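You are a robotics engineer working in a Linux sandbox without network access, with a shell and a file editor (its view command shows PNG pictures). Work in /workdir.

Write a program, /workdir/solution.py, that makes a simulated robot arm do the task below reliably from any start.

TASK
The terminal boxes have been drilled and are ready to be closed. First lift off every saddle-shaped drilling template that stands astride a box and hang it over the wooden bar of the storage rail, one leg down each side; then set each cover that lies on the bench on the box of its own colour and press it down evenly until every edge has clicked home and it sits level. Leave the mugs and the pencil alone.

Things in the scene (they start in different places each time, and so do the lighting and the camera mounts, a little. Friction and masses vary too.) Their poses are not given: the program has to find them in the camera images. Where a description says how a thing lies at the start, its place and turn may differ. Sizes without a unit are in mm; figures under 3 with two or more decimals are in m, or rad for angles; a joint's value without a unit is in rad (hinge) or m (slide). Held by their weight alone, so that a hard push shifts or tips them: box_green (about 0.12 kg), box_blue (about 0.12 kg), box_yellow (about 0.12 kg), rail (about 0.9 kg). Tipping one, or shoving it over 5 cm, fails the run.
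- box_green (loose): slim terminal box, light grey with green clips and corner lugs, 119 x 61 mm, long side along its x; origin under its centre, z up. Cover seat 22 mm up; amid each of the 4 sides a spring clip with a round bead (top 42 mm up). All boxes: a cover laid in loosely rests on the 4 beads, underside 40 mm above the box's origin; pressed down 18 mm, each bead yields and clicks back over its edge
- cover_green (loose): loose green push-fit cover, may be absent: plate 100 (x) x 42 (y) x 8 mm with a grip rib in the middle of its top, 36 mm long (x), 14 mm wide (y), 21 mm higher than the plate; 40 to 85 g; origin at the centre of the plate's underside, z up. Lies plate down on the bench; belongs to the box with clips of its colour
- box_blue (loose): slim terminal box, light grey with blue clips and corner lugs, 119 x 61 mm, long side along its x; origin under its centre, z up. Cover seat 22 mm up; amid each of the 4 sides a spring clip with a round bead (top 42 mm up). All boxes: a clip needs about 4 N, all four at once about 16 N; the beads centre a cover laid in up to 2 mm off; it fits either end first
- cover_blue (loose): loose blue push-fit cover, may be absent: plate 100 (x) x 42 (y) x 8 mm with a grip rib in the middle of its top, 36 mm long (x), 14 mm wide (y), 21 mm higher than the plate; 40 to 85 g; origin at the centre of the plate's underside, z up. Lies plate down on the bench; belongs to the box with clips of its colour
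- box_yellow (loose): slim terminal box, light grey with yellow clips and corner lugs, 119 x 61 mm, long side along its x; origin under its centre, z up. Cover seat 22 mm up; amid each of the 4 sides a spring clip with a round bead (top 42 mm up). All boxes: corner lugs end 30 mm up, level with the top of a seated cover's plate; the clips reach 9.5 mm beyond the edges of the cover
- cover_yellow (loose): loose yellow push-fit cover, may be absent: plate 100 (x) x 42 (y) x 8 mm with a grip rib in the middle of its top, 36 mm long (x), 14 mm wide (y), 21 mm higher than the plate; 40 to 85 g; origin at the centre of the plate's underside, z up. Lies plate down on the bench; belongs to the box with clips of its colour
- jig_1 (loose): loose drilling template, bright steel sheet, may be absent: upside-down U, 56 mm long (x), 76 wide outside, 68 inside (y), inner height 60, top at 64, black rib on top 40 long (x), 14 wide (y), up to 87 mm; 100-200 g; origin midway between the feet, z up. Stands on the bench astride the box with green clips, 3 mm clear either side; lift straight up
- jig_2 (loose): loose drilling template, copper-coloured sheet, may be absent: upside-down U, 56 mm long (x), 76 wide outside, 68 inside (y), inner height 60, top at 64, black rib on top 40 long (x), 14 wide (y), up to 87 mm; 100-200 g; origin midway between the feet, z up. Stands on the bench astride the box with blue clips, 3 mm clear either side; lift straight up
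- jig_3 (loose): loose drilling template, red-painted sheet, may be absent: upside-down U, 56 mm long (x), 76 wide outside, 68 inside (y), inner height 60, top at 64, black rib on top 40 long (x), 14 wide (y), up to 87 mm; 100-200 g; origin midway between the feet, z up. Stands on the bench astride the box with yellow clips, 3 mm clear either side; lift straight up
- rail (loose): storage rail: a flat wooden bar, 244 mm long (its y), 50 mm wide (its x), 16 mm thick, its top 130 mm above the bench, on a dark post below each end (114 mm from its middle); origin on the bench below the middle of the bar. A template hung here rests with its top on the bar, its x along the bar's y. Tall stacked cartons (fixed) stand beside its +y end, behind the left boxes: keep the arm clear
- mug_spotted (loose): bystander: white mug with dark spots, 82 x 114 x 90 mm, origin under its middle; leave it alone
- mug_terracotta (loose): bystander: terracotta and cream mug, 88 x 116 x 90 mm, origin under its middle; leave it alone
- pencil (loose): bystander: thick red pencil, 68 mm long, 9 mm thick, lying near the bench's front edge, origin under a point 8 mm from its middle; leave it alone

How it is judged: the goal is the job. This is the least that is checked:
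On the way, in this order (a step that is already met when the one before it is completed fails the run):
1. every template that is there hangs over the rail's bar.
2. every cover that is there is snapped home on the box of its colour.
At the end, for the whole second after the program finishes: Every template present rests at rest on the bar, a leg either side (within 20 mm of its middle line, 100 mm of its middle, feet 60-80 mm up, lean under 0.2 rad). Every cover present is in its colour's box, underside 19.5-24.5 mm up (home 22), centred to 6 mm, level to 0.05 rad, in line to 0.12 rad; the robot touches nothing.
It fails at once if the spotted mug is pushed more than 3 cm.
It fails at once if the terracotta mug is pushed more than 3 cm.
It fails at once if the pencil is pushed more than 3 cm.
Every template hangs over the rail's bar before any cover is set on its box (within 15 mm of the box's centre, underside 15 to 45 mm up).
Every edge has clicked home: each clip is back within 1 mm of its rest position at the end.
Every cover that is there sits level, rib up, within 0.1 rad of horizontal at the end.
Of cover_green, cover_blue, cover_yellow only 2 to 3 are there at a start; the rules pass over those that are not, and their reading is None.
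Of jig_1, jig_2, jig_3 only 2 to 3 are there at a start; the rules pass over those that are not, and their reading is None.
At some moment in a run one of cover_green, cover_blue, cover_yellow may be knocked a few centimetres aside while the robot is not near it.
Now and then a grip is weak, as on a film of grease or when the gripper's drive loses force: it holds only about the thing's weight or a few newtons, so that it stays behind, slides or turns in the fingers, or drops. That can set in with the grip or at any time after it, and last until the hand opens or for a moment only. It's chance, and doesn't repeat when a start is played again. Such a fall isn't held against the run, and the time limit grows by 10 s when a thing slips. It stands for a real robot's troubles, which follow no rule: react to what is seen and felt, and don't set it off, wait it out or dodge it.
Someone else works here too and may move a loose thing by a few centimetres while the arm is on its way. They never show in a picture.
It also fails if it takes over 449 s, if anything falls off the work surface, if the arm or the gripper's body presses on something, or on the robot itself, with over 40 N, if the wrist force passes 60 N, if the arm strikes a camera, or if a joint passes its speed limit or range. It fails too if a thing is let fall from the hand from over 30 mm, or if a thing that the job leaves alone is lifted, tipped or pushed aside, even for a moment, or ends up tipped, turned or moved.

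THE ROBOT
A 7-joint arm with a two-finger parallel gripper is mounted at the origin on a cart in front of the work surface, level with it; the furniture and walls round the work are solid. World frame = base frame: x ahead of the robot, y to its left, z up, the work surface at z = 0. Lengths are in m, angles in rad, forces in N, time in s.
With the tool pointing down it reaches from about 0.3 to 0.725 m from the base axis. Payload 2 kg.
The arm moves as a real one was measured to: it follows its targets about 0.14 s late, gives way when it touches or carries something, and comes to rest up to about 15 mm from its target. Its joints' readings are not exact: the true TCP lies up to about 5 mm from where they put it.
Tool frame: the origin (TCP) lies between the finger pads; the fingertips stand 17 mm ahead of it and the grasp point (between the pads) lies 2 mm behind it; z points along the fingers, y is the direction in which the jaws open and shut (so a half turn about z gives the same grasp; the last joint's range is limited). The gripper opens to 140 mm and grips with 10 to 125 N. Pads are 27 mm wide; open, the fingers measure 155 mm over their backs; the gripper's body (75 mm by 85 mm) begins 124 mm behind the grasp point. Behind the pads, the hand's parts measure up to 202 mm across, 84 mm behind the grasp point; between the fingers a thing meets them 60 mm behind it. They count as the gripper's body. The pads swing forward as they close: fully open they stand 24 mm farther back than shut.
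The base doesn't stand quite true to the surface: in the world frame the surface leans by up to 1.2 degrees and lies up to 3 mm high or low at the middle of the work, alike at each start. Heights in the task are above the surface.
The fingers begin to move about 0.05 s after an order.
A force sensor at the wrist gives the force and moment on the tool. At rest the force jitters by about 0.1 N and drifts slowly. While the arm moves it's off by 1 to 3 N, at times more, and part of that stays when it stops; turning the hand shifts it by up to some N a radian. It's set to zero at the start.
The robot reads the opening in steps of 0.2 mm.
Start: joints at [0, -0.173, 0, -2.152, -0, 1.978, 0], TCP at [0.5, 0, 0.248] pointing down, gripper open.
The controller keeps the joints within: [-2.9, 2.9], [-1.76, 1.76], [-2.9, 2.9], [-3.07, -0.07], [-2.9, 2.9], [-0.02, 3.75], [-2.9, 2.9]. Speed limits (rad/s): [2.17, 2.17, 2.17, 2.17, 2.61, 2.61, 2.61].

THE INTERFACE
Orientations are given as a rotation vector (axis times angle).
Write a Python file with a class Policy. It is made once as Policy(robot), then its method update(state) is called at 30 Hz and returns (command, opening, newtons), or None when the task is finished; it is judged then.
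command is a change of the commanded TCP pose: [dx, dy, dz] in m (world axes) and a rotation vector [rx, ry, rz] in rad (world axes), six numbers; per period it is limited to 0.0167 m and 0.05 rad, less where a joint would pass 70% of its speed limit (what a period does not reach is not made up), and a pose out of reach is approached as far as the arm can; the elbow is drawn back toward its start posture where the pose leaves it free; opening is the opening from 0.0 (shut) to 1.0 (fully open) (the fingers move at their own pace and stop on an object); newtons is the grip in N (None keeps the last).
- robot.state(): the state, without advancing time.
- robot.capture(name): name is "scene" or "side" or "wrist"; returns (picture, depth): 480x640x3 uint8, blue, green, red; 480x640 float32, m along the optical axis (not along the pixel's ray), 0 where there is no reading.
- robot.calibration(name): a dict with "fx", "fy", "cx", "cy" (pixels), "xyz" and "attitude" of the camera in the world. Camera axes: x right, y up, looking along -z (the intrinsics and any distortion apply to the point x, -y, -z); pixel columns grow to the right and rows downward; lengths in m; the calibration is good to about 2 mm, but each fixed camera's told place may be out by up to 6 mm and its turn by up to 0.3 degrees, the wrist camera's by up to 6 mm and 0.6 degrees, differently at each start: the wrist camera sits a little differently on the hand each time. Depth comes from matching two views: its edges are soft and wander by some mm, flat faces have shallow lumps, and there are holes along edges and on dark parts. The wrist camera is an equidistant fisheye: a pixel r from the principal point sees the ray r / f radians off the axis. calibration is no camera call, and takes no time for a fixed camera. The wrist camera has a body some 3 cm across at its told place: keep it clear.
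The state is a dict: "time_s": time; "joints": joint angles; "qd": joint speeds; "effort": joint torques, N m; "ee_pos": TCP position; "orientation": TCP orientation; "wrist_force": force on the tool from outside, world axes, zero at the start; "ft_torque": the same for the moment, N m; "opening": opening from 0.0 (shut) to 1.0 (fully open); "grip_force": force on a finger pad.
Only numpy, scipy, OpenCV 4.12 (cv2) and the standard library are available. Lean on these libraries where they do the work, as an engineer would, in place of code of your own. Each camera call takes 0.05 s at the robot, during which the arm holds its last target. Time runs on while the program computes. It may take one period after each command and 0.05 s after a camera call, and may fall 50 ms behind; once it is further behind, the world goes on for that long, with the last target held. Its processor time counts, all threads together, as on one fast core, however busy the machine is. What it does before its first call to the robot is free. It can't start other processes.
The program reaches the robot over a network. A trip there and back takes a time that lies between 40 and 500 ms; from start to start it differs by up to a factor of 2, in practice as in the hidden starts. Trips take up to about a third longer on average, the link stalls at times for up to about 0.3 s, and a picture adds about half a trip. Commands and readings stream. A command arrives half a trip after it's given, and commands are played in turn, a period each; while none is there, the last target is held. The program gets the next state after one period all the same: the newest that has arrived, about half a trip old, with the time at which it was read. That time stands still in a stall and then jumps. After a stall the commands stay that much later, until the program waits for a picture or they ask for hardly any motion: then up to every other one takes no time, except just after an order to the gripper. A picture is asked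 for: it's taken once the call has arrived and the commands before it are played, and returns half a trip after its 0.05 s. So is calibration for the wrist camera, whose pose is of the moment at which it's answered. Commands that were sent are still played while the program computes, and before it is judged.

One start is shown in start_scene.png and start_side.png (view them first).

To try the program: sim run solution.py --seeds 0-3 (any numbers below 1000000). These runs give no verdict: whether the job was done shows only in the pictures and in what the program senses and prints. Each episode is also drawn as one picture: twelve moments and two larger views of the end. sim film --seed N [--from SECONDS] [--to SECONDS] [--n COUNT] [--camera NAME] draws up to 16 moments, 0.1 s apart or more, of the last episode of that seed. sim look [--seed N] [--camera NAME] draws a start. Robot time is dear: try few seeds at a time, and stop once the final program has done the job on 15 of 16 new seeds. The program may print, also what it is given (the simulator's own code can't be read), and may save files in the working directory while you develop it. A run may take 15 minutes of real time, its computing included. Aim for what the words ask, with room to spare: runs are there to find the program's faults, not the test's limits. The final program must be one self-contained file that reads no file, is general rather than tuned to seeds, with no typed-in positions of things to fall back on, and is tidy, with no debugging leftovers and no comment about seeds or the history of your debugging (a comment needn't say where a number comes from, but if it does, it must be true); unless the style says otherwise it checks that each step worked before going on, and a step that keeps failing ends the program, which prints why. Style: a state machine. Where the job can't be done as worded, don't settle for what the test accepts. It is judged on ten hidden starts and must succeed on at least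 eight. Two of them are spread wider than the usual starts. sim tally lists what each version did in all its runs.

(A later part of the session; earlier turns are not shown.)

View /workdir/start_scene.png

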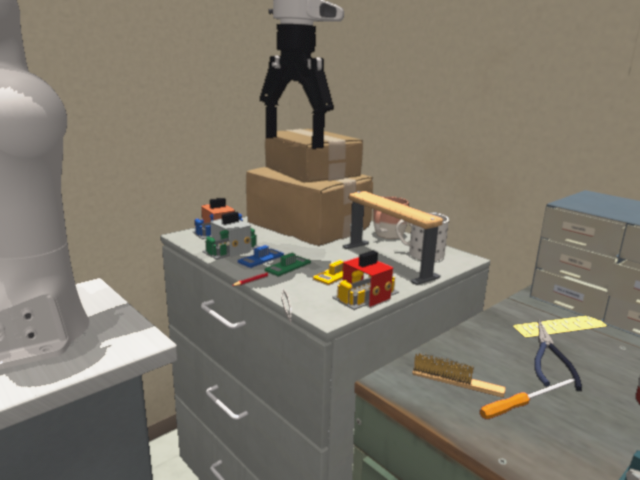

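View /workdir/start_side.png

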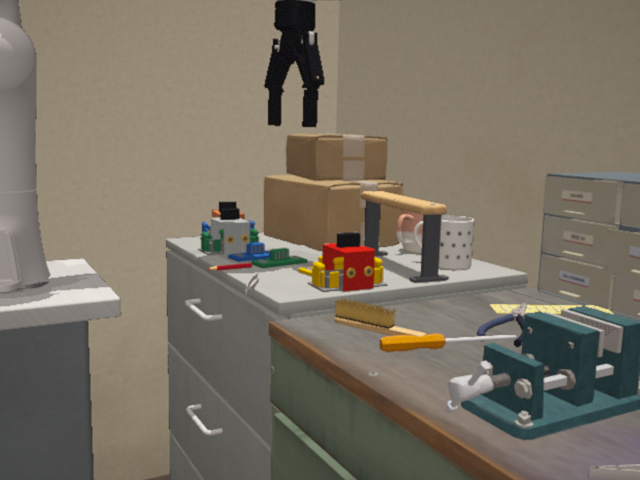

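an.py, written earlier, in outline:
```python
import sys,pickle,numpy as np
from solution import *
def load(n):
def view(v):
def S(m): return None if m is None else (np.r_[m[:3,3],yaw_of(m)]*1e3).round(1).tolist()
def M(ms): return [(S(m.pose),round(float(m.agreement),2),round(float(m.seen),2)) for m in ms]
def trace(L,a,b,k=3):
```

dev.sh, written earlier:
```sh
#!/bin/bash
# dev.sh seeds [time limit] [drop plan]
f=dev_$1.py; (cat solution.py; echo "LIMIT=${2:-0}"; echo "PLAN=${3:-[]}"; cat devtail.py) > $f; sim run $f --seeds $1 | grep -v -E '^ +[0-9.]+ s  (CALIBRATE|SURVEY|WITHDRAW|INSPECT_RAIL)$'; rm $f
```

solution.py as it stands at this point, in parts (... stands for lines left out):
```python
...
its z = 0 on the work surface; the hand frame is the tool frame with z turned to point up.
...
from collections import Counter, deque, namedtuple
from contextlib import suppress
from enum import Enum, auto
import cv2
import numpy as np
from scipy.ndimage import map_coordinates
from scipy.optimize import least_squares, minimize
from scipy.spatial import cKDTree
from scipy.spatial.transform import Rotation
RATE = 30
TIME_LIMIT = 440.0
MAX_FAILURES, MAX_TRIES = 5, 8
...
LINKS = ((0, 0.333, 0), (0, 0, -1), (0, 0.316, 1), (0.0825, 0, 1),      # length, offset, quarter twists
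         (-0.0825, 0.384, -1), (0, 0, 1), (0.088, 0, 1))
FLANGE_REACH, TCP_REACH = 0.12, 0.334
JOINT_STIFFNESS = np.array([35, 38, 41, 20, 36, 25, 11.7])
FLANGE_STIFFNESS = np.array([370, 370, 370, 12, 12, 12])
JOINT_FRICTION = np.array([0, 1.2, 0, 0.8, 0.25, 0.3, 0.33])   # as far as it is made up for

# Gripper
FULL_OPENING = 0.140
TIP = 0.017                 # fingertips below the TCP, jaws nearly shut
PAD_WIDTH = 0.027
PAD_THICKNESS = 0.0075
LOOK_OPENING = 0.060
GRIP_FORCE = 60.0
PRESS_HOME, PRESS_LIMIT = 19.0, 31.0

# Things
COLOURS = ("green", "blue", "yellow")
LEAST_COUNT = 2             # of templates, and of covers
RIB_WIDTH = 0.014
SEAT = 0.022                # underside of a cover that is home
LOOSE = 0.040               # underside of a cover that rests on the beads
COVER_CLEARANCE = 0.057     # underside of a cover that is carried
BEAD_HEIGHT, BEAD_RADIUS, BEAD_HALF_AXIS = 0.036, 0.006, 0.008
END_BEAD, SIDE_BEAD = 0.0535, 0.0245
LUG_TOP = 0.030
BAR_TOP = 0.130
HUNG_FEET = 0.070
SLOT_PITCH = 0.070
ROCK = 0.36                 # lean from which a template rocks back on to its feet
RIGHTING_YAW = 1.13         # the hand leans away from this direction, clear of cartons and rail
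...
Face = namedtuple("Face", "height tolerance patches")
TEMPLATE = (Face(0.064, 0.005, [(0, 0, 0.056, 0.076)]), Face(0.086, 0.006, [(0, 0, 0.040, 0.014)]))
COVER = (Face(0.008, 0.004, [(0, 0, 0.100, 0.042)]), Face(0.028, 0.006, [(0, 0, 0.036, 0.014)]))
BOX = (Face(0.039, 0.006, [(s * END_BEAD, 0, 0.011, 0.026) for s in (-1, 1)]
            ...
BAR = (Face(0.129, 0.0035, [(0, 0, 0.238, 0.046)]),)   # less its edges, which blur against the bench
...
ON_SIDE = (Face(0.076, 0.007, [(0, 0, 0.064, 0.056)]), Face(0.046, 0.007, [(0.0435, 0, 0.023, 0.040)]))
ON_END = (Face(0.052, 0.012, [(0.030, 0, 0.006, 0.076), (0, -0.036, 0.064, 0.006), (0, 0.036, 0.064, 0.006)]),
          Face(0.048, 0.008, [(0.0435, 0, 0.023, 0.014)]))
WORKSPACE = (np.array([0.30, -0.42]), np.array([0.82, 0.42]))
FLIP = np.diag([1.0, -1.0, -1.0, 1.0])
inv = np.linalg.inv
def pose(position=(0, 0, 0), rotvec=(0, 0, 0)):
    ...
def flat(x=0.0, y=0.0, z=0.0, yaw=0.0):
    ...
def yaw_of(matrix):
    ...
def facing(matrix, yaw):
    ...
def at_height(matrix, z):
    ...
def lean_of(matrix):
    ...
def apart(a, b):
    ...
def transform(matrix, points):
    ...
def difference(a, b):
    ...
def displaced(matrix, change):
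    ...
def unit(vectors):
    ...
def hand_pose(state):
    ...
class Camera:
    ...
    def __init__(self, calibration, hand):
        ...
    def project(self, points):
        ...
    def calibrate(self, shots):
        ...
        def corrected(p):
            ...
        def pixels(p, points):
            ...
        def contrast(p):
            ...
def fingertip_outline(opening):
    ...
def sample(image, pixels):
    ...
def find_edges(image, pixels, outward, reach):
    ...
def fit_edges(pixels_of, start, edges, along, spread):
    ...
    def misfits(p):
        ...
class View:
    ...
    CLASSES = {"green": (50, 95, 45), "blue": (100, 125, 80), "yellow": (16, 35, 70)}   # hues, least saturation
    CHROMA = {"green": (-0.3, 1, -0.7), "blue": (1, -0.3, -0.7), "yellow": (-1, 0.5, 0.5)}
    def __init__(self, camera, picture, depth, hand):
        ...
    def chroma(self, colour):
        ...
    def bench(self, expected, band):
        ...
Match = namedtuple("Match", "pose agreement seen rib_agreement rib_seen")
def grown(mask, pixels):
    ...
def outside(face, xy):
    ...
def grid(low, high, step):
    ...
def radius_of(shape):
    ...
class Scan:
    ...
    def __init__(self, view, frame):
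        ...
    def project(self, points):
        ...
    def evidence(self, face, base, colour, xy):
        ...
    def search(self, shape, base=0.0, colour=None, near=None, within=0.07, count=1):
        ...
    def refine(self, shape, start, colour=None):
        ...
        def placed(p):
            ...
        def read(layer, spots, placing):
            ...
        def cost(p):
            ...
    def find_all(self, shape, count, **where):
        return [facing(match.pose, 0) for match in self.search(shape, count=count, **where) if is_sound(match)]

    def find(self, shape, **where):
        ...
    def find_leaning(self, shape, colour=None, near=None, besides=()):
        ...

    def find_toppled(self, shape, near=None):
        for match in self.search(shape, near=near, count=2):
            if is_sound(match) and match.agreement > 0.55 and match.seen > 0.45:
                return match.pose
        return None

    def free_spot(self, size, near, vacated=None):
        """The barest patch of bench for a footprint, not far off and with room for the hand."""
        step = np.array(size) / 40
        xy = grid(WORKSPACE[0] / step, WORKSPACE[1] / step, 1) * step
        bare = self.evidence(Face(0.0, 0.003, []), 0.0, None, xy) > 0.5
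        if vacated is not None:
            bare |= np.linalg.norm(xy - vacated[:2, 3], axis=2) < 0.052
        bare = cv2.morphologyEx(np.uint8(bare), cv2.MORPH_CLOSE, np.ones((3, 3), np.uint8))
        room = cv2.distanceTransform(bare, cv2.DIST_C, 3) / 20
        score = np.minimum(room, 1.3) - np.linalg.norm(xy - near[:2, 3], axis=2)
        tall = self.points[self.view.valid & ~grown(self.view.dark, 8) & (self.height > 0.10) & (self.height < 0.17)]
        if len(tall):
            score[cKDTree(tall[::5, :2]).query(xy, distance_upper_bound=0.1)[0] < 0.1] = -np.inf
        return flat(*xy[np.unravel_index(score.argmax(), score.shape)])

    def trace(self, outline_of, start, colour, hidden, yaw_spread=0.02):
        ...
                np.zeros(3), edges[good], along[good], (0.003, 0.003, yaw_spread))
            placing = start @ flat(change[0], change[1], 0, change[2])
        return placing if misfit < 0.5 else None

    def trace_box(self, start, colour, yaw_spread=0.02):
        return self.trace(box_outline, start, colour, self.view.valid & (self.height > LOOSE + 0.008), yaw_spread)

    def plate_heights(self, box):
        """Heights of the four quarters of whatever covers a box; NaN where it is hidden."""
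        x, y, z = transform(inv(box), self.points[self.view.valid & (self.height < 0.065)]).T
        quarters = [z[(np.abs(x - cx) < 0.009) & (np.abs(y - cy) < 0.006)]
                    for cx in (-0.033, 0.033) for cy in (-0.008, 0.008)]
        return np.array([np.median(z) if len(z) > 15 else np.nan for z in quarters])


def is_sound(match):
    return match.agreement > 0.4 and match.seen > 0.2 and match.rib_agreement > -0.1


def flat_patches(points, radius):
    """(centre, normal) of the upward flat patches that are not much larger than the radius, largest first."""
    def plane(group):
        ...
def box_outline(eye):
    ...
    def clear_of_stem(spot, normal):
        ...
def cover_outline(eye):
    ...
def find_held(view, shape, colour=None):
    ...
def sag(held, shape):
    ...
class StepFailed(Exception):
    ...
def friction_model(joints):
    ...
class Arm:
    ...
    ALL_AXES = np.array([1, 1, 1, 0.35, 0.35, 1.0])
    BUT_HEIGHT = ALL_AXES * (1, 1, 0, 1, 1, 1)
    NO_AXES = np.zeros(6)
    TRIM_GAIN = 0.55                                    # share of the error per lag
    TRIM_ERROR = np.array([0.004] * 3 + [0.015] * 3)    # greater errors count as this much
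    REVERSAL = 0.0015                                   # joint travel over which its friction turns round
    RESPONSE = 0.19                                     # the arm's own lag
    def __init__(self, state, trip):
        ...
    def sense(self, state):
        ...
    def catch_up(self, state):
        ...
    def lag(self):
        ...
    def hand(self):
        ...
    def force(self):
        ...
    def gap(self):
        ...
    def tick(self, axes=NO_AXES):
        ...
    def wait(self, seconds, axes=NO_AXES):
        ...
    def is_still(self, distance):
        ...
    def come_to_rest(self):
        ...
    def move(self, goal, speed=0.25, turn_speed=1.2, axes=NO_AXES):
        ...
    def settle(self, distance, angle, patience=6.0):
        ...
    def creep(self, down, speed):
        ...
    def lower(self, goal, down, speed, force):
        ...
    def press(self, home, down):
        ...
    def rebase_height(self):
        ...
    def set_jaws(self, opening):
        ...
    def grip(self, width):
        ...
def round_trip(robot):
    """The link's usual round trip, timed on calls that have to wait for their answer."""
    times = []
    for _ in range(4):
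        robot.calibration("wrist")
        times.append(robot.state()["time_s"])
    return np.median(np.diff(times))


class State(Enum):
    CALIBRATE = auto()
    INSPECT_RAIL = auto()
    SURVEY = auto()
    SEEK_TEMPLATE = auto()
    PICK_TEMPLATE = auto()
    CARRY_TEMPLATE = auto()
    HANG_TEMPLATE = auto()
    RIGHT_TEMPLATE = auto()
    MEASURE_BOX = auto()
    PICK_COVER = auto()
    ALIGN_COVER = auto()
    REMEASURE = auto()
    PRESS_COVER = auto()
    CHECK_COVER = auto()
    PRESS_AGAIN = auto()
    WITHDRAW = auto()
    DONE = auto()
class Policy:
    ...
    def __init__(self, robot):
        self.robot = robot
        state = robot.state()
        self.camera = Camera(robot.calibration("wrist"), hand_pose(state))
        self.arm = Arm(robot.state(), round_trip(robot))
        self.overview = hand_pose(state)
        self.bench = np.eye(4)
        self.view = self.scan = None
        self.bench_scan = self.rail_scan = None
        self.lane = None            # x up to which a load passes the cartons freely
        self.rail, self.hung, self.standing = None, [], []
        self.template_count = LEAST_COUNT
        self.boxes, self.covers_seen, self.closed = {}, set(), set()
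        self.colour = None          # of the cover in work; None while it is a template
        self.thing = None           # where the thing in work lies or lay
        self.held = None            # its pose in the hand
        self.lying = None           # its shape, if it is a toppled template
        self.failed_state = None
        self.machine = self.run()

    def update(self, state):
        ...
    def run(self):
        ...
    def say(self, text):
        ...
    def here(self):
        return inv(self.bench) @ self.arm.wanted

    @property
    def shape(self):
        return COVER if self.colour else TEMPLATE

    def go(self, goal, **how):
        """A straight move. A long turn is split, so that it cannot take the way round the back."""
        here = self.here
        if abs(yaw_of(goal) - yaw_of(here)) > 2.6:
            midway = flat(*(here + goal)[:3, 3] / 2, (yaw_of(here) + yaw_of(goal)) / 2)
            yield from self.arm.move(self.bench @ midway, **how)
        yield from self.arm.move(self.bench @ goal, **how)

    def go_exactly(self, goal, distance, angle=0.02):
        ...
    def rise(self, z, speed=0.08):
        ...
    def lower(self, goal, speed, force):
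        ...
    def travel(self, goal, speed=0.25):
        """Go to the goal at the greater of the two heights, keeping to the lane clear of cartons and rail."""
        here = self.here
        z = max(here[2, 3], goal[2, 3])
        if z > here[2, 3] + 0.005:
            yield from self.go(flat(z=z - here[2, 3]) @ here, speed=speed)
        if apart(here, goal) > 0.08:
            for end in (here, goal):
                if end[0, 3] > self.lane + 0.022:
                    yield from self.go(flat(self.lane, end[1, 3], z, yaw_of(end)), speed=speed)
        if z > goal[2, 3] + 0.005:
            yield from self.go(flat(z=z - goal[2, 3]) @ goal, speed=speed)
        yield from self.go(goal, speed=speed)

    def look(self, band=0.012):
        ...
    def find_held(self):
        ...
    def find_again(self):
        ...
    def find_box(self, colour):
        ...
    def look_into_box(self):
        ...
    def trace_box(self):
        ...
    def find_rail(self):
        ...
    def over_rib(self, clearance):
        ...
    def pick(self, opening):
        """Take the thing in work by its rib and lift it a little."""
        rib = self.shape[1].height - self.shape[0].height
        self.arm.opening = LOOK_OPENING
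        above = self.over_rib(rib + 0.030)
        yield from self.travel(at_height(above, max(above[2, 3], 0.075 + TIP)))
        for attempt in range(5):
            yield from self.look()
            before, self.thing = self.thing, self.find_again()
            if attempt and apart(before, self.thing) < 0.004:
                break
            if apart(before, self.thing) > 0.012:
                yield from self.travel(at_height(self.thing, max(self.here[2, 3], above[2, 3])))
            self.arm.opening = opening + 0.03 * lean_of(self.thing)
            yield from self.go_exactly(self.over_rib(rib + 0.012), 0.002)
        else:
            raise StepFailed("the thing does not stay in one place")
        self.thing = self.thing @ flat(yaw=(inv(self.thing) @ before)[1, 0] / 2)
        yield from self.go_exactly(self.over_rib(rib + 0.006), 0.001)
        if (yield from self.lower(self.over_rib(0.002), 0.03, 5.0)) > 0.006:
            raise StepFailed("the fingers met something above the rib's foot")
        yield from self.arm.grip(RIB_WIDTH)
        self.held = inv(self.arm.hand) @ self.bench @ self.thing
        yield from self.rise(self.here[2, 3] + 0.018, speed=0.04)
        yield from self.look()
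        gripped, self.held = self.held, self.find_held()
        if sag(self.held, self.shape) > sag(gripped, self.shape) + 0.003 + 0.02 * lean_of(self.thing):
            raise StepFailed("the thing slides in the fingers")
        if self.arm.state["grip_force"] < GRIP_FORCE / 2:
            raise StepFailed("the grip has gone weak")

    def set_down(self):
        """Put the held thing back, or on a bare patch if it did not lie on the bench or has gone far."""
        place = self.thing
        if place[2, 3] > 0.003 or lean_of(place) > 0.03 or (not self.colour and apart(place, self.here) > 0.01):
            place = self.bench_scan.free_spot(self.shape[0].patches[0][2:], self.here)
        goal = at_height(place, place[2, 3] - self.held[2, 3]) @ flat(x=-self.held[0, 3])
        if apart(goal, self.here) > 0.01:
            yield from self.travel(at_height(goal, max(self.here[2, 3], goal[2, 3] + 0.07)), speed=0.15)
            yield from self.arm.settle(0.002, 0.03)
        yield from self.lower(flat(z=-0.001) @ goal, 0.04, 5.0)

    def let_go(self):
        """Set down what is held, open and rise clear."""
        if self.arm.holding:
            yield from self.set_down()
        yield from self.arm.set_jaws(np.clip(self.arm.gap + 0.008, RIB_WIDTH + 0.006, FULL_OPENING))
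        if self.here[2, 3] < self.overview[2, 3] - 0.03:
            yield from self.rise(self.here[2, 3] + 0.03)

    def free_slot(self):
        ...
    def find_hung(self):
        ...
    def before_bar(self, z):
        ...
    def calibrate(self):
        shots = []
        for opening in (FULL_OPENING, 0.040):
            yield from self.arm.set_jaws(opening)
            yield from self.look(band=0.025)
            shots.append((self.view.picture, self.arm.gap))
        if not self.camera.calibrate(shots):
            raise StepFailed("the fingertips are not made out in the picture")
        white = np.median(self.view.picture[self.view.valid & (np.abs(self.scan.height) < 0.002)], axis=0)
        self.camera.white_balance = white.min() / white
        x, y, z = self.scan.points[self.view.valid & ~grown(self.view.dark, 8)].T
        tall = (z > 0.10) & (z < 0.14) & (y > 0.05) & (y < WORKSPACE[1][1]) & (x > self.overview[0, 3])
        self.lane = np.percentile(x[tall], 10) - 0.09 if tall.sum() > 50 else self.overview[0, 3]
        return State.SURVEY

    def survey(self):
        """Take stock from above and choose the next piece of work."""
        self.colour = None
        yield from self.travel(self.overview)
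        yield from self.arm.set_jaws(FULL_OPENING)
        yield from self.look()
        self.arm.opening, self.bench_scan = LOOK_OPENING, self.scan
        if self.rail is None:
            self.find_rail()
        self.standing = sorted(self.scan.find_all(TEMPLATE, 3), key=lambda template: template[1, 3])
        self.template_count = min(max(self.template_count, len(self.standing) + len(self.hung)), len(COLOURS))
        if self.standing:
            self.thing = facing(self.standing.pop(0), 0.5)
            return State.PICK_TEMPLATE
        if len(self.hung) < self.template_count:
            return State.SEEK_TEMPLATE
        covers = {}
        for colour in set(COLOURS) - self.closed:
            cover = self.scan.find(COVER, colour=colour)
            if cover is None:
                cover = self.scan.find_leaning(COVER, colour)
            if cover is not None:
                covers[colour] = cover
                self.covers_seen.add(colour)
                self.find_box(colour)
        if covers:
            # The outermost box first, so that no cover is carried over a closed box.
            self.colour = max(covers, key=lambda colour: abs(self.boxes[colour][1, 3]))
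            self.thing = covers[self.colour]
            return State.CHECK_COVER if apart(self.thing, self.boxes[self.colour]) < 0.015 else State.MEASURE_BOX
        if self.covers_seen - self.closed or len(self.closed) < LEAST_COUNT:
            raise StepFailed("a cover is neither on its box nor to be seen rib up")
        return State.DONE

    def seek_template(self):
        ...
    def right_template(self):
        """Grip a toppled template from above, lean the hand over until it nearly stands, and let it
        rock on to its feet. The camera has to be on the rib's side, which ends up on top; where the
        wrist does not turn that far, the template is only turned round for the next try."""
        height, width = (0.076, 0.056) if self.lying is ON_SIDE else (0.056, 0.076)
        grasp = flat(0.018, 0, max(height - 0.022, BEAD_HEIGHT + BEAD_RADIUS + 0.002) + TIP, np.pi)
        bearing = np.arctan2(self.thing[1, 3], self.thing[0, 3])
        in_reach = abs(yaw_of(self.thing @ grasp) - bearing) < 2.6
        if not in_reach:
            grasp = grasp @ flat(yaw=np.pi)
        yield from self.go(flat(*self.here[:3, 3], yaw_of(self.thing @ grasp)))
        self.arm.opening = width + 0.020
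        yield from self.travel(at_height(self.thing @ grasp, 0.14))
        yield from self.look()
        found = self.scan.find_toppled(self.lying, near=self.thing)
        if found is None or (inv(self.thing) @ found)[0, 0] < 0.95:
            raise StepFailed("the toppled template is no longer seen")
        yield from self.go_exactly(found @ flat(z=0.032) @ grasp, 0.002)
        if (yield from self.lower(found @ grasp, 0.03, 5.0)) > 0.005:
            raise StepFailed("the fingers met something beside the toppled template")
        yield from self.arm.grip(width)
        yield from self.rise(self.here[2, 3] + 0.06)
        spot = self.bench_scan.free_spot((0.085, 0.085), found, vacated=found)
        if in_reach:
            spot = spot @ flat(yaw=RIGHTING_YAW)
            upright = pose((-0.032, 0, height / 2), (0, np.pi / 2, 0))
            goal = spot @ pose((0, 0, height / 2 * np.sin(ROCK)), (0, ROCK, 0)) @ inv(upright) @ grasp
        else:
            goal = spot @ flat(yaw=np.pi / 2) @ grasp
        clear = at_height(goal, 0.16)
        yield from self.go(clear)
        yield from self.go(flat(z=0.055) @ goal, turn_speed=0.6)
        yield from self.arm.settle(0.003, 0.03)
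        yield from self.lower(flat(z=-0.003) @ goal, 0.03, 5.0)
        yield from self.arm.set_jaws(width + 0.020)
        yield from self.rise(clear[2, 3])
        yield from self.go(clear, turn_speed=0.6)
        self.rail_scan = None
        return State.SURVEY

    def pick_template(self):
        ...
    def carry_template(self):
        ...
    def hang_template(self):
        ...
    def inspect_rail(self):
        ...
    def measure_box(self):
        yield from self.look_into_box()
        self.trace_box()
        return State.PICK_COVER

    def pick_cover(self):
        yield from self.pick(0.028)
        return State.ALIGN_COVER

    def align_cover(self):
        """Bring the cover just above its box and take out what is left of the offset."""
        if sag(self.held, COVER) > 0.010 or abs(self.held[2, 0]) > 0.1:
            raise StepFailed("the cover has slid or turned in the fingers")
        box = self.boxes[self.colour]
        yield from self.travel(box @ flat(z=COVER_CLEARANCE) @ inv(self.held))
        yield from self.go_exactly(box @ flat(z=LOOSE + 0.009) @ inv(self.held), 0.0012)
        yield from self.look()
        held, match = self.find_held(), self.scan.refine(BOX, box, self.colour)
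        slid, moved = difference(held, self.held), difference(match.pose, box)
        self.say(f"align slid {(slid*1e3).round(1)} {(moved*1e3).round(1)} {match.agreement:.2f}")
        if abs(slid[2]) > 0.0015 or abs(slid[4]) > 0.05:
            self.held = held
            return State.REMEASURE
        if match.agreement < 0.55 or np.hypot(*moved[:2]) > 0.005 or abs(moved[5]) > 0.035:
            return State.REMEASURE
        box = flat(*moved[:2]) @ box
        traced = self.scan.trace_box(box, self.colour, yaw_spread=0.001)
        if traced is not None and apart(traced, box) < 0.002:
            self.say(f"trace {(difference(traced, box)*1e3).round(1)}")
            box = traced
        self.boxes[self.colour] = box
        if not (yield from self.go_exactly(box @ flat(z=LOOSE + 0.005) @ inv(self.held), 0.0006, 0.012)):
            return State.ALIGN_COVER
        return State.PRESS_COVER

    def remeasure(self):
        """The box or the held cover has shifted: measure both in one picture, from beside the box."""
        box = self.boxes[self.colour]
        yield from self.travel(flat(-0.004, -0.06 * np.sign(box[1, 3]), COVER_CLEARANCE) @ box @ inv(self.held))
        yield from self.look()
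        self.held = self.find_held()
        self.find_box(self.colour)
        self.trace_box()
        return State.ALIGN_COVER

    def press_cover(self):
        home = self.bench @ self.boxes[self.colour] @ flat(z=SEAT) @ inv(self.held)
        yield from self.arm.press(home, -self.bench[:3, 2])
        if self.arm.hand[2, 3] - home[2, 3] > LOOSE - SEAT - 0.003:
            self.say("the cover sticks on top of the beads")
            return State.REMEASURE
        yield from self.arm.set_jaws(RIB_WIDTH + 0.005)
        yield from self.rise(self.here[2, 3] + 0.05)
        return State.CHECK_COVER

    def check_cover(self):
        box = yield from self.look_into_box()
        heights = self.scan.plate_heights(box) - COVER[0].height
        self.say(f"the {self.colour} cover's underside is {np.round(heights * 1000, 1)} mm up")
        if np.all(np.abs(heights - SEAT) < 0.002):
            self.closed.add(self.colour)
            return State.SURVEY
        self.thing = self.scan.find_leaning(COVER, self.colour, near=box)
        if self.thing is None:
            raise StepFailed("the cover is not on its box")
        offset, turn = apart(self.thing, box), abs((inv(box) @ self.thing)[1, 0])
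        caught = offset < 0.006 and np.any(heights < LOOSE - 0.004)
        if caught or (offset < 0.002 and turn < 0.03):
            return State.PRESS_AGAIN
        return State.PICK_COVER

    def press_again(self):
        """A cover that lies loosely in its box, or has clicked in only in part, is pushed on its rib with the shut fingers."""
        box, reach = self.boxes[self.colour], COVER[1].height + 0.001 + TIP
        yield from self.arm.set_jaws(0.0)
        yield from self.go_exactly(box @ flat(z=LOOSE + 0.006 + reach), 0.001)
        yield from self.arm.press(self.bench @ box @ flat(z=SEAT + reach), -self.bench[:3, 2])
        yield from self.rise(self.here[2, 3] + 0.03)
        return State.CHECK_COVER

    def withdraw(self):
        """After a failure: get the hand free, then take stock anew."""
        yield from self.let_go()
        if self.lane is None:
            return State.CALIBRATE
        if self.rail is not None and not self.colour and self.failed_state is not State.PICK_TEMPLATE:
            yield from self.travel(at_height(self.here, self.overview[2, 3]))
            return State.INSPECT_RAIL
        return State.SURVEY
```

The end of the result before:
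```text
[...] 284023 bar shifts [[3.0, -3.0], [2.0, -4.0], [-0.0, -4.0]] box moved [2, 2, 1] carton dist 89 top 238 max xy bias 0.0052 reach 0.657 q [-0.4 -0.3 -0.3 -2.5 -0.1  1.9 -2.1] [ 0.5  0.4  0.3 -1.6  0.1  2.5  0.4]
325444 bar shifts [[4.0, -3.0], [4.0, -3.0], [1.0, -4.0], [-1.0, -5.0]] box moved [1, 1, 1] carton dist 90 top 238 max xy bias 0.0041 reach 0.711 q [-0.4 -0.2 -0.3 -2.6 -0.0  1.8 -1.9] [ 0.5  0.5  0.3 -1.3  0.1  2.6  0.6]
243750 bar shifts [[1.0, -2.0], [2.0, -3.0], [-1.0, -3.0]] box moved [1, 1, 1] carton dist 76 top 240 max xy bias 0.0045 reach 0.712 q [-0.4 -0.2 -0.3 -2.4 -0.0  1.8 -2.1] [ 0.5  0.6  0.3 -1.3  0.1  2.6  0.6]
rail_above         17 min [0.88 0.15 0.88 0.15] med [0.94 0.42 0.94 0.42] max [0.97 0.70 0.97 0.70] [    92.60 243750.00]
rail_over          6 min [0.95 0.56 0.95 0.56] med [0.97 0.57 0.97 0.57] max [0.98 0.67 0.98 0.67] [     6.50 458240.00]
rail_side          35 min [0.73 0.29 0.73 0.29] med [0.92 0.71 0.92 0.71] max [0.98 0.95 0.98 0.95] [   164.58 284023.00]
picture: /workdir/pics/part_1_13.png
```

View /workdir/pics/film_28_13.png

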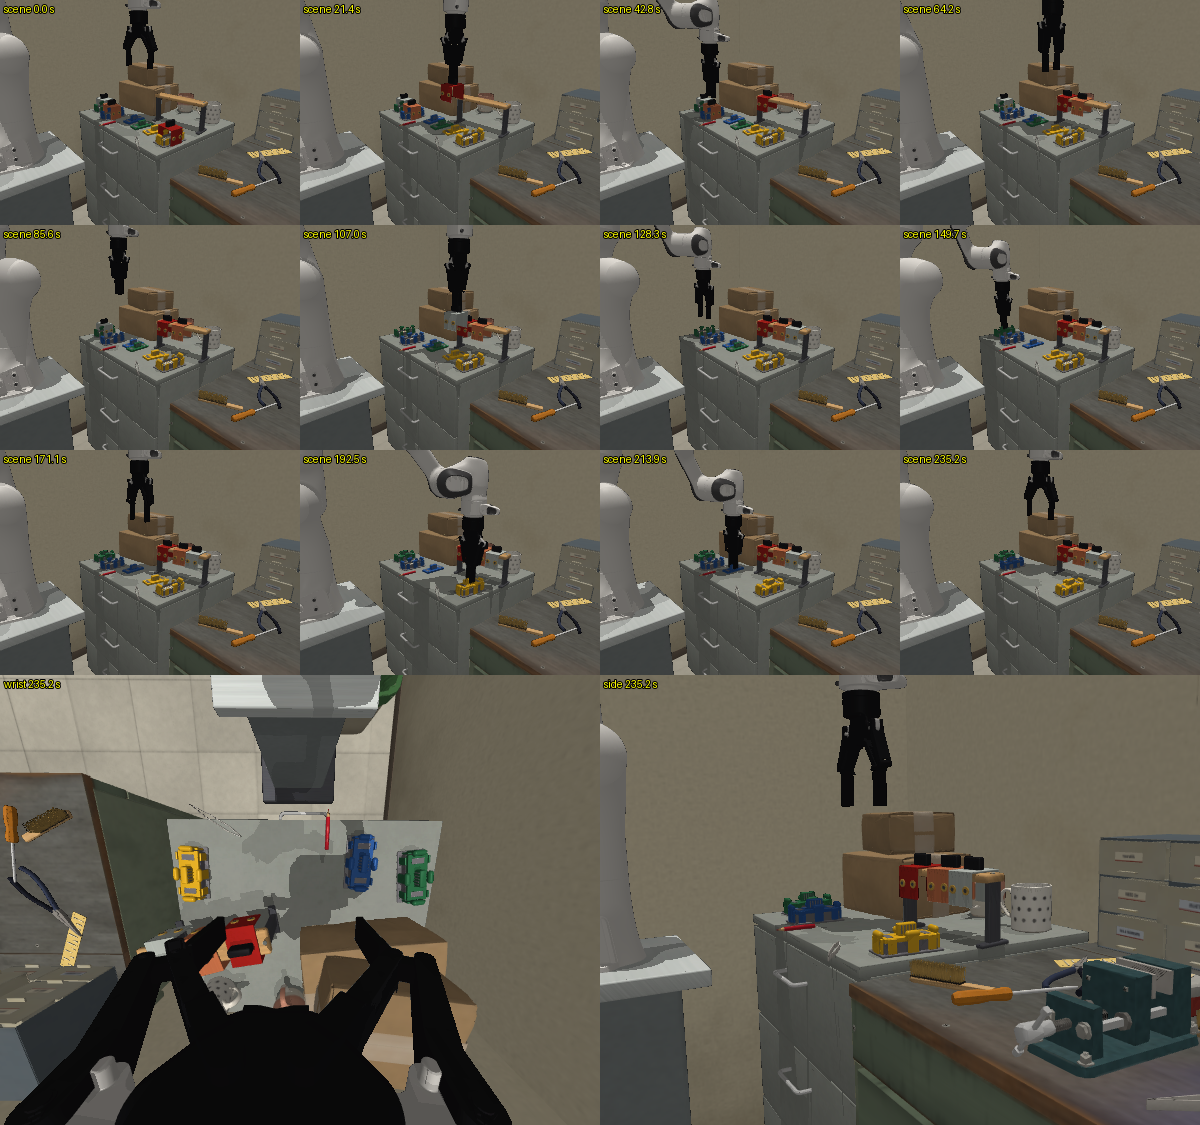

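```bash
cd /workdir; cat > t11.py <<'E'
from an import *
import glob,re
L,V,T=load(284023)
for v in V:
    if v['last']=='PICK_COVER':
        w,s=view(v);m=cv2.erode(np.uint8(w.picture.max(2)<50),np.ones((7,7)))>0;p=transform(cam.mount,w.points[m&w.valid])*1e3
        g=[l[0]['opening'] for l in L if l[0]['time_s']<=v['t']][-1]*140
        print(round(g),[(z,int(np.percentile(p[k,0],1)),int(np.percentile(abs(p[k,1]),99.5))) for z in range(0,140,15) if (k:=(abs(p[:,2]-z)<7.5)).sum()>30])
        if v['t']>140:break
for f in glob.glob('data/r_*.pkl'):
    if not (m:=re.fullmatch(r'data/r_(\d+).pkl',f)):continue
    L,V,T=load(m[1]);r=V[-1]['rail'];t0=[t for t,x in T if x=='MEASURE_BOX'][0];o=[]
    for l in L[::5]:
        h=hand_pose(l[0])
        if l[0]['time_s']>t0 and h[2,3]<.12:
            p=transform(inv(r)@h,np.array([[.02,-.07,0],[.02,.07,0],[.02,0,0]]));o+=list(p[abs(p[:,0])<.11,1])
    print(m[1],S(r),round(min(o)*1e3-41),[S(v['thing'])[:2] for a,v in zip(V,V[1:]) if v['last']=='PICK_COVER' and a['last']!=v['last']],[S(b)[:2] for b in V[-1]['boxes'].values()])
E
python3 t11.py
```

```text
60 [(0, -15, 33), (15, -14, 34), (30, -14, 39), (45, -14, 58), (60, -14, 232), (75, -13, 223), (90, -12, 78), (105, -12, 58), (120, -16, 58), (135, -17, 59)]
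28 [(0, -14, 18), (15, -14, 18), (30, -13, 24), (45, -16, 24), (60, -18, 41), (75, -13, 176), (90, -12, 177), (105, -13, 49), (120, -17, 52), (135, -17, 58)]
11 [(0, -14, 10), (15, -14, 10), (30, -14, 16), (45, -17, 15), (60, -18, 32), (75, -13, 36), (90, -12, 40), (105, -12, 45), (120, -17, 49), (135, -17, 56)]
60 [(0, -14, 33), (15, -14, 34), (30, -14, 39), (45, -14, 57), (60, -13, 58), (75, -13, 58), (90, -12, 58), (105, -12, 58), (120, -17, 58), (135, -17, 59)]
458240 [674.7, -138.1, 0.0, 1436.4] 95 [[488.4, 51.6], [440.6, 5.1], [442.3, 6.0], [510.4, -122.2], [511.3, -122.3]] [[432.3, 256.2], [481.5, -229.3], [426.7, 135.4]]
593887 [626.9, -145.2, 0.0, 1534.8] 35 [[441.3, 41.3], [518.5, -36.5], [517.0, -118.3]] [[434.3, 259.5], [492.4, -217.8], [451.4, 141.9]]
325444 [680.3, -123.7, 0.0, 1542.7] 31 [[573.5, -108.7], [503.8, 17.5], [432.4, -50.2]] [[426.3, 223.6], [481.0, -216.6], [472.1, 114.4]]
87234 [628.8, -143.9, 0.0, 1512.5] -3 [[568.1, -94.2], [491.8, 63.4], [490.3, 63.7], [473.6, -29.9], [474.5, -30.4]] [[447.4, 279.1], [500.6, -218.5], [475.5, 178.9]]
284023 [596.0, -168.6, 0.0, 1719.4] 24 [[486.7, 0.6], [486.2, -120.7], [495.6, 42.8]] [[472.5, 266.3], [467.9, -228.0], [443.3, 144.4]]
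243750 [668.7, -129.3, 0.0, 1737.3] 75 [[488.4, -24.6], [521.7, 14.8], [499.4, -104.3], [499.8, -105.0]] [[445.3, 259.3], [520.8, -217.6], [492.0, 132.7]]
```

```bash
cd /workdir; python3 - <<'E'
s=open('solution.py').read()
def rep(a,b):
    global s
    assert s.count(a)==1,a
    s=s.replace(a,b)
rep('''GRIP_FORCE = 60.0
''','''HAND_BLOCKS = ((-0.017, 0.040, 0.014, 0.040), (0.040, 0.230, 0.019, 0.070),     # bottom, top, half x, half y
               (0.120, 0.330, 0.042, 0.046))
GRIP_FORCE = 60.0
''')
rep("COVER_CLEARANCE = 0.057","COVER_CLEARANCE = 0.055")
rep('''    def plate_heights(''','''    def tall_points(self):
        """Points in the workspace that stand higher than any template on the bench."""
        x, _, z = np.moveaxis(transform(self.view.camera.mount, self.view.points), 2, 0)
        own = grown(self.view.dark | (self.view.valid & (z > -0.025) & (np.abs(x) < 0.05)), 10)
        points = self.points[self.view.valid & ~own & (self.height > 0.10)][::4]
        return points[np.all((points[:, :2] > WORKSPACE[0]) & (points[:, :2] < WORKSPACE[1]), axis=1)]

    def plate_heights(''')
rep('''        tall = self.points[self.view.valid & ~grown(self.view.dark, 8) & (self.height > 0.10) & (self.height < 0.17)]
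        if len(tall):
            score[cKDTree(tall[::5, :2]).query(xy, distance_upper_bound=0.1)[0] < 0.1] = -np.inf
''','''        score[cKDTree(obstacles[:, :2]).query(xy, distance_upper_bound=0.09)[0] < 0.09] = -np.inf
''')
rep("def free_spot(self, size, near, vacated=None):","def free_spot(self, size, near, obstacles, vacated=None):")
rep("Face(0.0, 0.003, [])","Face(0.0, 0.0025, [])")
rep("free_spot(self.shape[0].patches[0][2:], self.here)","free_spot(self.shape[0].patches[0][2:], self.here, self.obstacles)")
rep("free_spot((0.085, 0.085), found, vacated=found)","free_spot((0.085, 0.085), found, self.obstacles, vacated=found)")
a=s.index("        x, y, z = self.scan.points[self.view.valid & ~grown");b=s.index("        return State.SURVEY\n\n    def survey")
s=s[:a]+'''        tall = self.scan.tall_points()
        self.cartons = tall[(tall[:, 1] > 0) & (tall[:, 0] > self.overview[0, 3])]
'''+s[b:]
rep('''        self.lane = None            # x up to which a load passes the cartons freely
''','''        self.cartons = None         # points on them
''')
rep("        if self.lane is None:\n","        if self.cartons is None:\n")
rep('''    def go(self, goal, **how):''','''    @property
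    def obstacles(self):
        """Points on the cartons, and on the side of the rail as it is when templates hang on it."""
        if self.rail is None:
            return self.cartons
        along, z = grid((-0.12, HUNG_FEET - 0.002), (0.125, 0.14), 0.004).reshape(-1, 2).T
        side = np.where(np.abs(along) < 0.105, 0.041, 0.025)
        return np.vstack([self.cartons] + [transform(self.rail, np.c_[along, share * side, z]) for share in (0, 0.5, 1)])

    @property
    def lane(self):
        """The x up to which the hand passes cartons and rail with a load."""
        return np.percentile(self.obstacles[:, 0], 1) - 0.08 if len(self.obstacles) else self.overview[0, 3]

    def is_blocked(self, hand, margin=0.006):
        x, y, z = transform(inv(hand), self.obstacles).T
        return any(np.sum((z > bottom - margin) & (z < top) & (np.abs(x) < half_x + margin)
                          & (np.abs(y) < half_y + margin)) > 5 for bottom, top, half_x, half_y in HAND_BLOCKS)

    def go(self, goal, **how):''')
rep('''            if attempt and apart(before''','''            if self.colour and self.is_blocked(self.over_rib(0.002), margin=0.002):
                raise StepFailed("there is no room for the hand above the cover")
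            if attempt and apart(before''')
rep('''        self.trace_box()
        return State.PICK_COVER
''','''        self.trace_box()
        return State.DRAW_OUT_COVER if self.is_blocked(self.over_rib(0.002)) else State.PICK_COVER

    def draw_out_cover(self):
        """A cover close to the rail or the cartons is fetched with the hand leaning back, and put in the open."""
        for lean in np.arange(0.25, 0.9, 0.1):
            grasp = pose((-0.004, 0, COVER[0].height + 0.002 + PAD_WIDTH / 2 * np.sin(lean)), (0, -lean, 0)) @ flat(z=TIP)
            if not self.is_blocked(self.thing @ grasp, margin=0.008):
                break
        else:
            raise StepFailed("the cover lies where the hand cannot get at it")
        back_off = flat(z=0.034 / np.cos(lean))
        front = self.thing @ flat(-0.04, 0, 0.03) @ grasp @ back_off
        yield from self.travel(at_height(front, max(front[2, 3], 0.11)))
        yield from self.go(front, turn_speed=0.7)
        yield from self.look()
        before, self.thing = self.thing, self.find_again()
        if apart(before, self.thing) > 0.01 and self.is_blocked(self.thing @ grasp):
            raise StepFailed("the cover is not where it was seen")
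        self.arm.opening = 0.030
        yield from self.go_exactly(self.thing @ grasp @ back_off, 0.002)
        yield from self.go_exactly(self.thing @ flat(z=0.004) @ grasp, 0.002)
        yield from self.lower(self.thing @ grasp, 0.01, 5.0)
        yield from self.arm.grip(RIB_WIDTH)
        yield from self.go(self.thing @ grasp @ back_off, speed=0.05, axes=Arm.ALL_AXES)
        yield from self.go(self.thing @ flat(x=-0.04) @ grasp @ back_off, speed=0.1)
        self.thing = self.bench_scan.free_spot(COVER[0].patches[0][2:], self.thing, self.obstacles)
        yield from self.rise(COVER_CLEARANCE + grasp[2, 3])
        yield from self.go(self.thing @ flat(z=COVER_CLEARANCE) @ grasp, speed=0.15)
        yield from self.arm.settle(0.003, 0.03)
        yield from self.lower(self.thing @ flat(z=-0.001) @ grasp, 0.04, 5.0)
        yield from self.arm.set_jaws(0.028)
        yield from self.rise(0.10)
        return State.PICK_COVER
''')
rep("    PICK_COVER = auto()\n","    DRAW_OUT_COVER = auto()\n    PICK_COVER = auto()\n")
rep("match.seen > 0.2 and match.rib","match.seen > 0.14 and match.rib")
rep("return [facing(match.pose, 0) for match in self.search(shape, count=count, **where) if is_sound(match)]",
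"return [facing(match.pose, 0) for match in self.search(shape, count=count, **where) if is_sound(match, shape)]")
rep('''def is_sound(match):
    return match.agreement > 0.4 and match.seen > 0.14 and match.rib_agreement > -0.1''','''def is_sound(match, shape):
    """Colour vouches for a cover, so that less of it needs to be seen."""
    return match.agreement > 0.5 and match.seen > (0.12 if shape is COVER else 0.3) and match.rib_agreement > -0.1''')
rep("if is_sound(match) and match.agreement > 0.55 and match.seen > 0.45:","if is_sound(match, shape) and match.seen > 0.45:")
rep('''            cover = self.scan.find(COVER, colour=colour)
            if cover is None:
                cover = self.scan.find_leaning(COVER, colour)
''','''            cover = self.scan.find(COVER, colour=colour)
            if cover is None:
                cover = self.scan.find_leaning(COVER, colour)
            if cover is None and colour in self.covers_seen and self.rail_scan is not None:
                cover = self.rail_scan.find(COVER, colour=colour)
''')
rep('''        yield from self.look_into_box()
        self.trace_box()''','''        self.rail_scan = None       # it is out of date once a cover is moved
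        yield from self.look_into_box()
        self.trace_box()''')
open('solution.py','w').write(s)
E
cat > t12.py <<'E'
from an import *
import glob,re,solution as So
for f in glob.glob('data/r_*.pkl'):
    if not (m:=re.fullmatch(r'data/r_(\d+).pkl',f)):continue
    L,V,T=load(m[1]);P=So.Policy.__new__(So.Policy);w,s=view(V[1]);t=s.tall_points();P.cartons=t[(t[:,1]>0)&(t[:,0]>.5)];P.rail=None;l0=P.lane;P.rail=V[-1]['rail'];P.colour='x'
    sv=[v for v in V if v['last']=='SURVEY'];k=[i for i,v in enumerate(V) if v['last']=='MEASURE_BOX'][0];s=view(V[k-1])[1]
    o=[]
    for v in V:
        if v['last']=='MEASURE_BOX': P.thing=v['thing'];o.append((S(P.thing)[:2],P.is_blocked(P.over_rib(.002))))
    print(m[1],len(P.cartons),P.cartons.min(0)*1e3,np.sort(P.cartons[:,0])[[5,20]]*1e3,round(l0,3),round(P.lane,3),o,[P.is_blocked(b@flat(z=.049),0) for b in V[-1]['boxes'].values()],S(s.free_spot((.1,.042),flat(.57,-.1),P.obstacles)))
E
python3 t12.py
```

```text
458240 3451 [570.9  13.0 100.1] [571.7 572.3] 0.493 0.494 [([488.4, 51.6], False), ([440.6, 5.1], False), ([442.3, 6.0], False), ([510.4, -122.2], False), ([511.3, -122.3], False)] [False, False, False] [550.0, -74.5, 0.0, 0.0]
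593887 3901 [573.1  42.0 100.0] [574.7 575.2] 0.496 0.497 [([441.3, 41.3], False), ([518.5, -36.5], False), ([517.0, -118.3], False)] [False, False, False] [425.0, -160.6, 0.0, 0.0]
325444 3324 [567.6  10.0 100.0] [568.7 569.5] 0.49 0.492 [([573.5, -108.7], False), ([503.8, 17.5], False), ([432.4, -50.2], False)] [False, False, False] [460.0, -109.2, 0.0, 0.0]
87234 3593 [574.8  18.5 100.3] [576.2 577.3] 0.498 0.499 [([568.1, -94.2], True), ([491.8, 63.4], False), ([490.3, 63.7], False), ([473.6, -29.9], False), ([474.5, -30.4], False)] [False, False, False] [495.0, -143.8, 0.0, 0.0]
284023 3349 [567.7  18.1 100.0] [568.6 569.3] 0.49 0.462 [([486.7, 0.6], False), ([486.2, -120.7], False), ([495.6, 42.8], False)] [False, False, False] [450.0, -66.1, 0.0, 0.0]
243750 3932 [573.2  39.6 100.1] [573.6 574.5] 0.495 0.496 [([488.4, -24.6], False), ([521.7, 14.8], False), ([499.4, -104.3], False), ([499.8, -105.0], False)] [False, False, False] [500.0, -158.5, 0.0, 0.0]
```

```bash
cd /workdir; python3 - <<'E'
s=open('solution.py').read()
def rep(a,b):
    global s
    assert s.count(a)==1,a
    s=s.replace(a,b)
rep("self.obstacles[:, 0], 1) - 0.08","self.obstacles[:, 0], 1) - 0.088")
rep("self.lane + 0.022","self.lane + 0.02")
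rep('''            yield from self.rise(self.here[2, 3] + 0.03)

    def free_slot''','''            back_off = 0.03 + 0.08 * np.sin(lean_of(self.here))
            yield from self.go(self.here @ flat(z=back_off), speed=0.08, axes=Arm.ALL_AXES)

    def free_slot''')
rep("open and rise clear.","open and back off.")
open('solution.py','w').write(s)
E
cat > extra16.py <<'E'
_ib=Policy.is_blocked
def _blocked(s,hand,margin=.006):
    if not getattr(s,'drawn',0) and lean_of(hand)<.7 and margin>.004: return True
    if lean_of(hand)>.7: s.drawn=1
    return _ib(s,hand,margin)
Policy.is_blocked=_blocked
_pc=Policy.press_cover
def _press(s):
    if getattr(s,'once',0)<2:
        s.once=getattr(s,'once',0)+1; print('   INJECT lay loosely',s.once)
        g=s.boxes[s.colour]@flat(0,0 if s.once==1 else .006,LOOSE+.005)@inv(s.held)
        yield from s.go_exactly(g,.001)
        yield from s.lower(flat(z=-.005)@g,.01,2.5); yield from s.arm.set_jaws(.02); yield from s.rise(.11); return State.CHECK_COVER
    return (yield from _pc(s))
Policy.press_cover=_press
E
sed -i 's/cat devtail.py)/cat devtail.py $4)/' dev.sh; sed -i 's/|PICK_COVER)/)/' dev.sh
./dev.sh 11 > o5.txt & ./dev.sh 16 0 "[]" extra16.py > o6.txt &  ./dev.sh 17 0 "[('CARRY_TEMPLATE',0.9),('HANG_TEMPLATE',2.5),('CARRY_TEMPLATE',2.2)]" > o7.txt; wait; cat o5.txt o6.txt o7.txt | grep -v -E 's  (trace|align slid)'
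```

```text
seed 11: ran (291.93 s, 12.27 s of it while the program computed)
  peaks (forces smoothed over 0.04 s; joint_speed as a share of its limit): {'wrist_N': 22.78, 'joint_speed': 0.57}; upsets: ['cover_yellow knocked at 25.6 s']
  printed:
      33.1 s  1 of 3 templates hang on the bar
      47.2 s  PICK_TEMPLATE failed: the grip is weak
      63.1 s  PICK_TEMPLATE failed: the grip has gone weak
      97.5 s  2 of 3 templates hang on the bar
     132.8 s  3 of 3 templates hang on the bar
     142.8 s  DRAW_OUT_COVER
     162.7 s  PICK_COVER
     173.1 s  ALIGN_COVER
     191.1 s  the yellow cover's underside is [22.3 22.4 22.2 22.5] mm up
     200.6 s  PICK_COVER
     211.9 s  PICK_COVER failed: the thing slides in the fingers
     221.1 s  PICK_COVER
     232.3 s  ALIGN_COVER
     250.3 s  the blue cover's underside is [22.  22.2 22.2 22.4] mm up
     258.0 s  PICK_COVER
     269.4 s  ALIGN_COVER
     285.9 s  the green cover's underside is [22.4 22.4 22.3 22.3] mm up
     289.7 s  the job is done
    LOG data/r_87234.pkl
seed 11 drawn, picture: /workdir/pics/film_31_11.png
1 run
seed 16: ran (133.32 s, 6.62 s of it while the program computed)
  peaks (forces smoothed over 0.04 s; joint_speed as a share of its limit): {'wrist_N': 10.44, 'joint_speed': 0.67}; upsets: ['rail was moved 20 mm at 9.0 s']
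  printed:
      32.8 s  0 of 3 templates hang on the bar
      57.9 s  the bar is not where it was seen
      63.0 s  the bar is not where it was seen
      68.0 s  the bar is not where it was seen
      69.1 s  HANG_TEMPLATE failed: the template does not go over the bar
      77.4 s  1 of 3 templates hang on the bar
     109.4 s  the bar is not where it was seen
     111.7 s  HANG_TEMPLATE failed: the rail is not seen
     120.1 s  INSPECT_RAIL failed: the rail is not seen
     122.6 s  INSPECT_RAIL failed: the rail is not seen
     125.1 s  INSPECT_RAIL failed: the rail is not seen
     127.7 s  INSPECT_RAIL failed: the rail is not seen
     130.2 s  INSPECT_RAIL failed: the rail is not seen
     131.8 s  giving up at INSPECT_RAIL: the rail is not seen
    LOG data/r_531546.pkl
seed 16 drawn, picture: /workdir/pics/film_29_16.png
1 run
seed 17: ran (272.89 s, 25.59 s of it while the program computed)
  peaks (forces smoothed over 0.04 s; joint_speed as a share of its limit): {'wrist_N': 13.75, 'joint_speed': 0.5}; upsets: ['cover_blue knocked at 44.2 s']
  printed:
       INJECT drop CARRY_TEMPLATE 0.9 [ 485. -219.  117.]
      22.5 s  CARRY_TEMPLATE failed: the thing slipped out of the fingers
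      27.8 s  0 of 2 templates hang on the bar
       INJECT drop HANG_TEMPLATE 2.5 [ 477. -113.  228.]
      52.6 s  HANG_TEMPLATE failed: the thing slipped out of the fingers
      56.0 s  0 of 2 templates hang on the bar
       INJECT drop CARRY_TEMPLATE 2.2 [448. 133. 186.]
      76.1 s  CARRY_TEMPLATE failed: the thing slipped out of the fingers
      81.6 s  0 of 2 templates hang on the bar
      86.6 s  SEEK_TEMPLATE
      96.8 s  PICK_TEMPLATE failed: the jaws stopped at 1 mm instead of 14 mm
     101.5 s  SEEK_TEMPLATE
     112.2 s  PICK_TEMPLATE failed: the jaws stopped at 0 mm instead of 14 mm
     116.9 s  SEEK_TEMPLATE
     117.4 s  RIGHT_TEMPLATE
     176.7 s  the bar is not where it was seen
     190.5 s  1 of 2 templates hang on the bar
     196.3 s  SEEK_TEMPLATE
     196.7 s  SEEK_TEMPLATE failed: a template is not on the rail, and not to be seen in a way that it can be gripped
     205.4 s  1 of 2 templates hang on the bar
     211.2 s  SEEK_TEMPLATE
     211.5 s  SEEK_TEMPLATE failed: a template is not on the rail, and not to be seen in a way that it can be gripped
     220.0 s  1 of 2 templates hang on the bar
     225.8 s  SEEK_TEMPLATE
     226.2 s  SEEK_TEMPLATE failed: a template is not on the rail, and not to be seen in a way that it can be gripped
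     234.8 s  1 of 2 templates hang on the bar
     240.5 s  SEEK_TEMPLATE
     240.9 s  SEEK_TEMPLATE failed: a template is not on the rail, and not to be seen in a way that it can be gripped
     249.9 s  1 of 2 templates hang on the bar
     255.7 s  SEEK_TEMPLATE
     256.1 s  SEEK_TEMPLATE failed: a template is not on the rail, and not to be seen in a way that it can be gripped
     264.6 s  1 of 2 templates hang on the bar
     271.1 s  giving up at SEEK_TEMPLATE: a template is not on the rail, and not to be seen in a way that it can be gripped
    LOG data/r_530534.pkl
seed 17 drawn, picture: /workdir/pics/film_30_17.png
1 run
```

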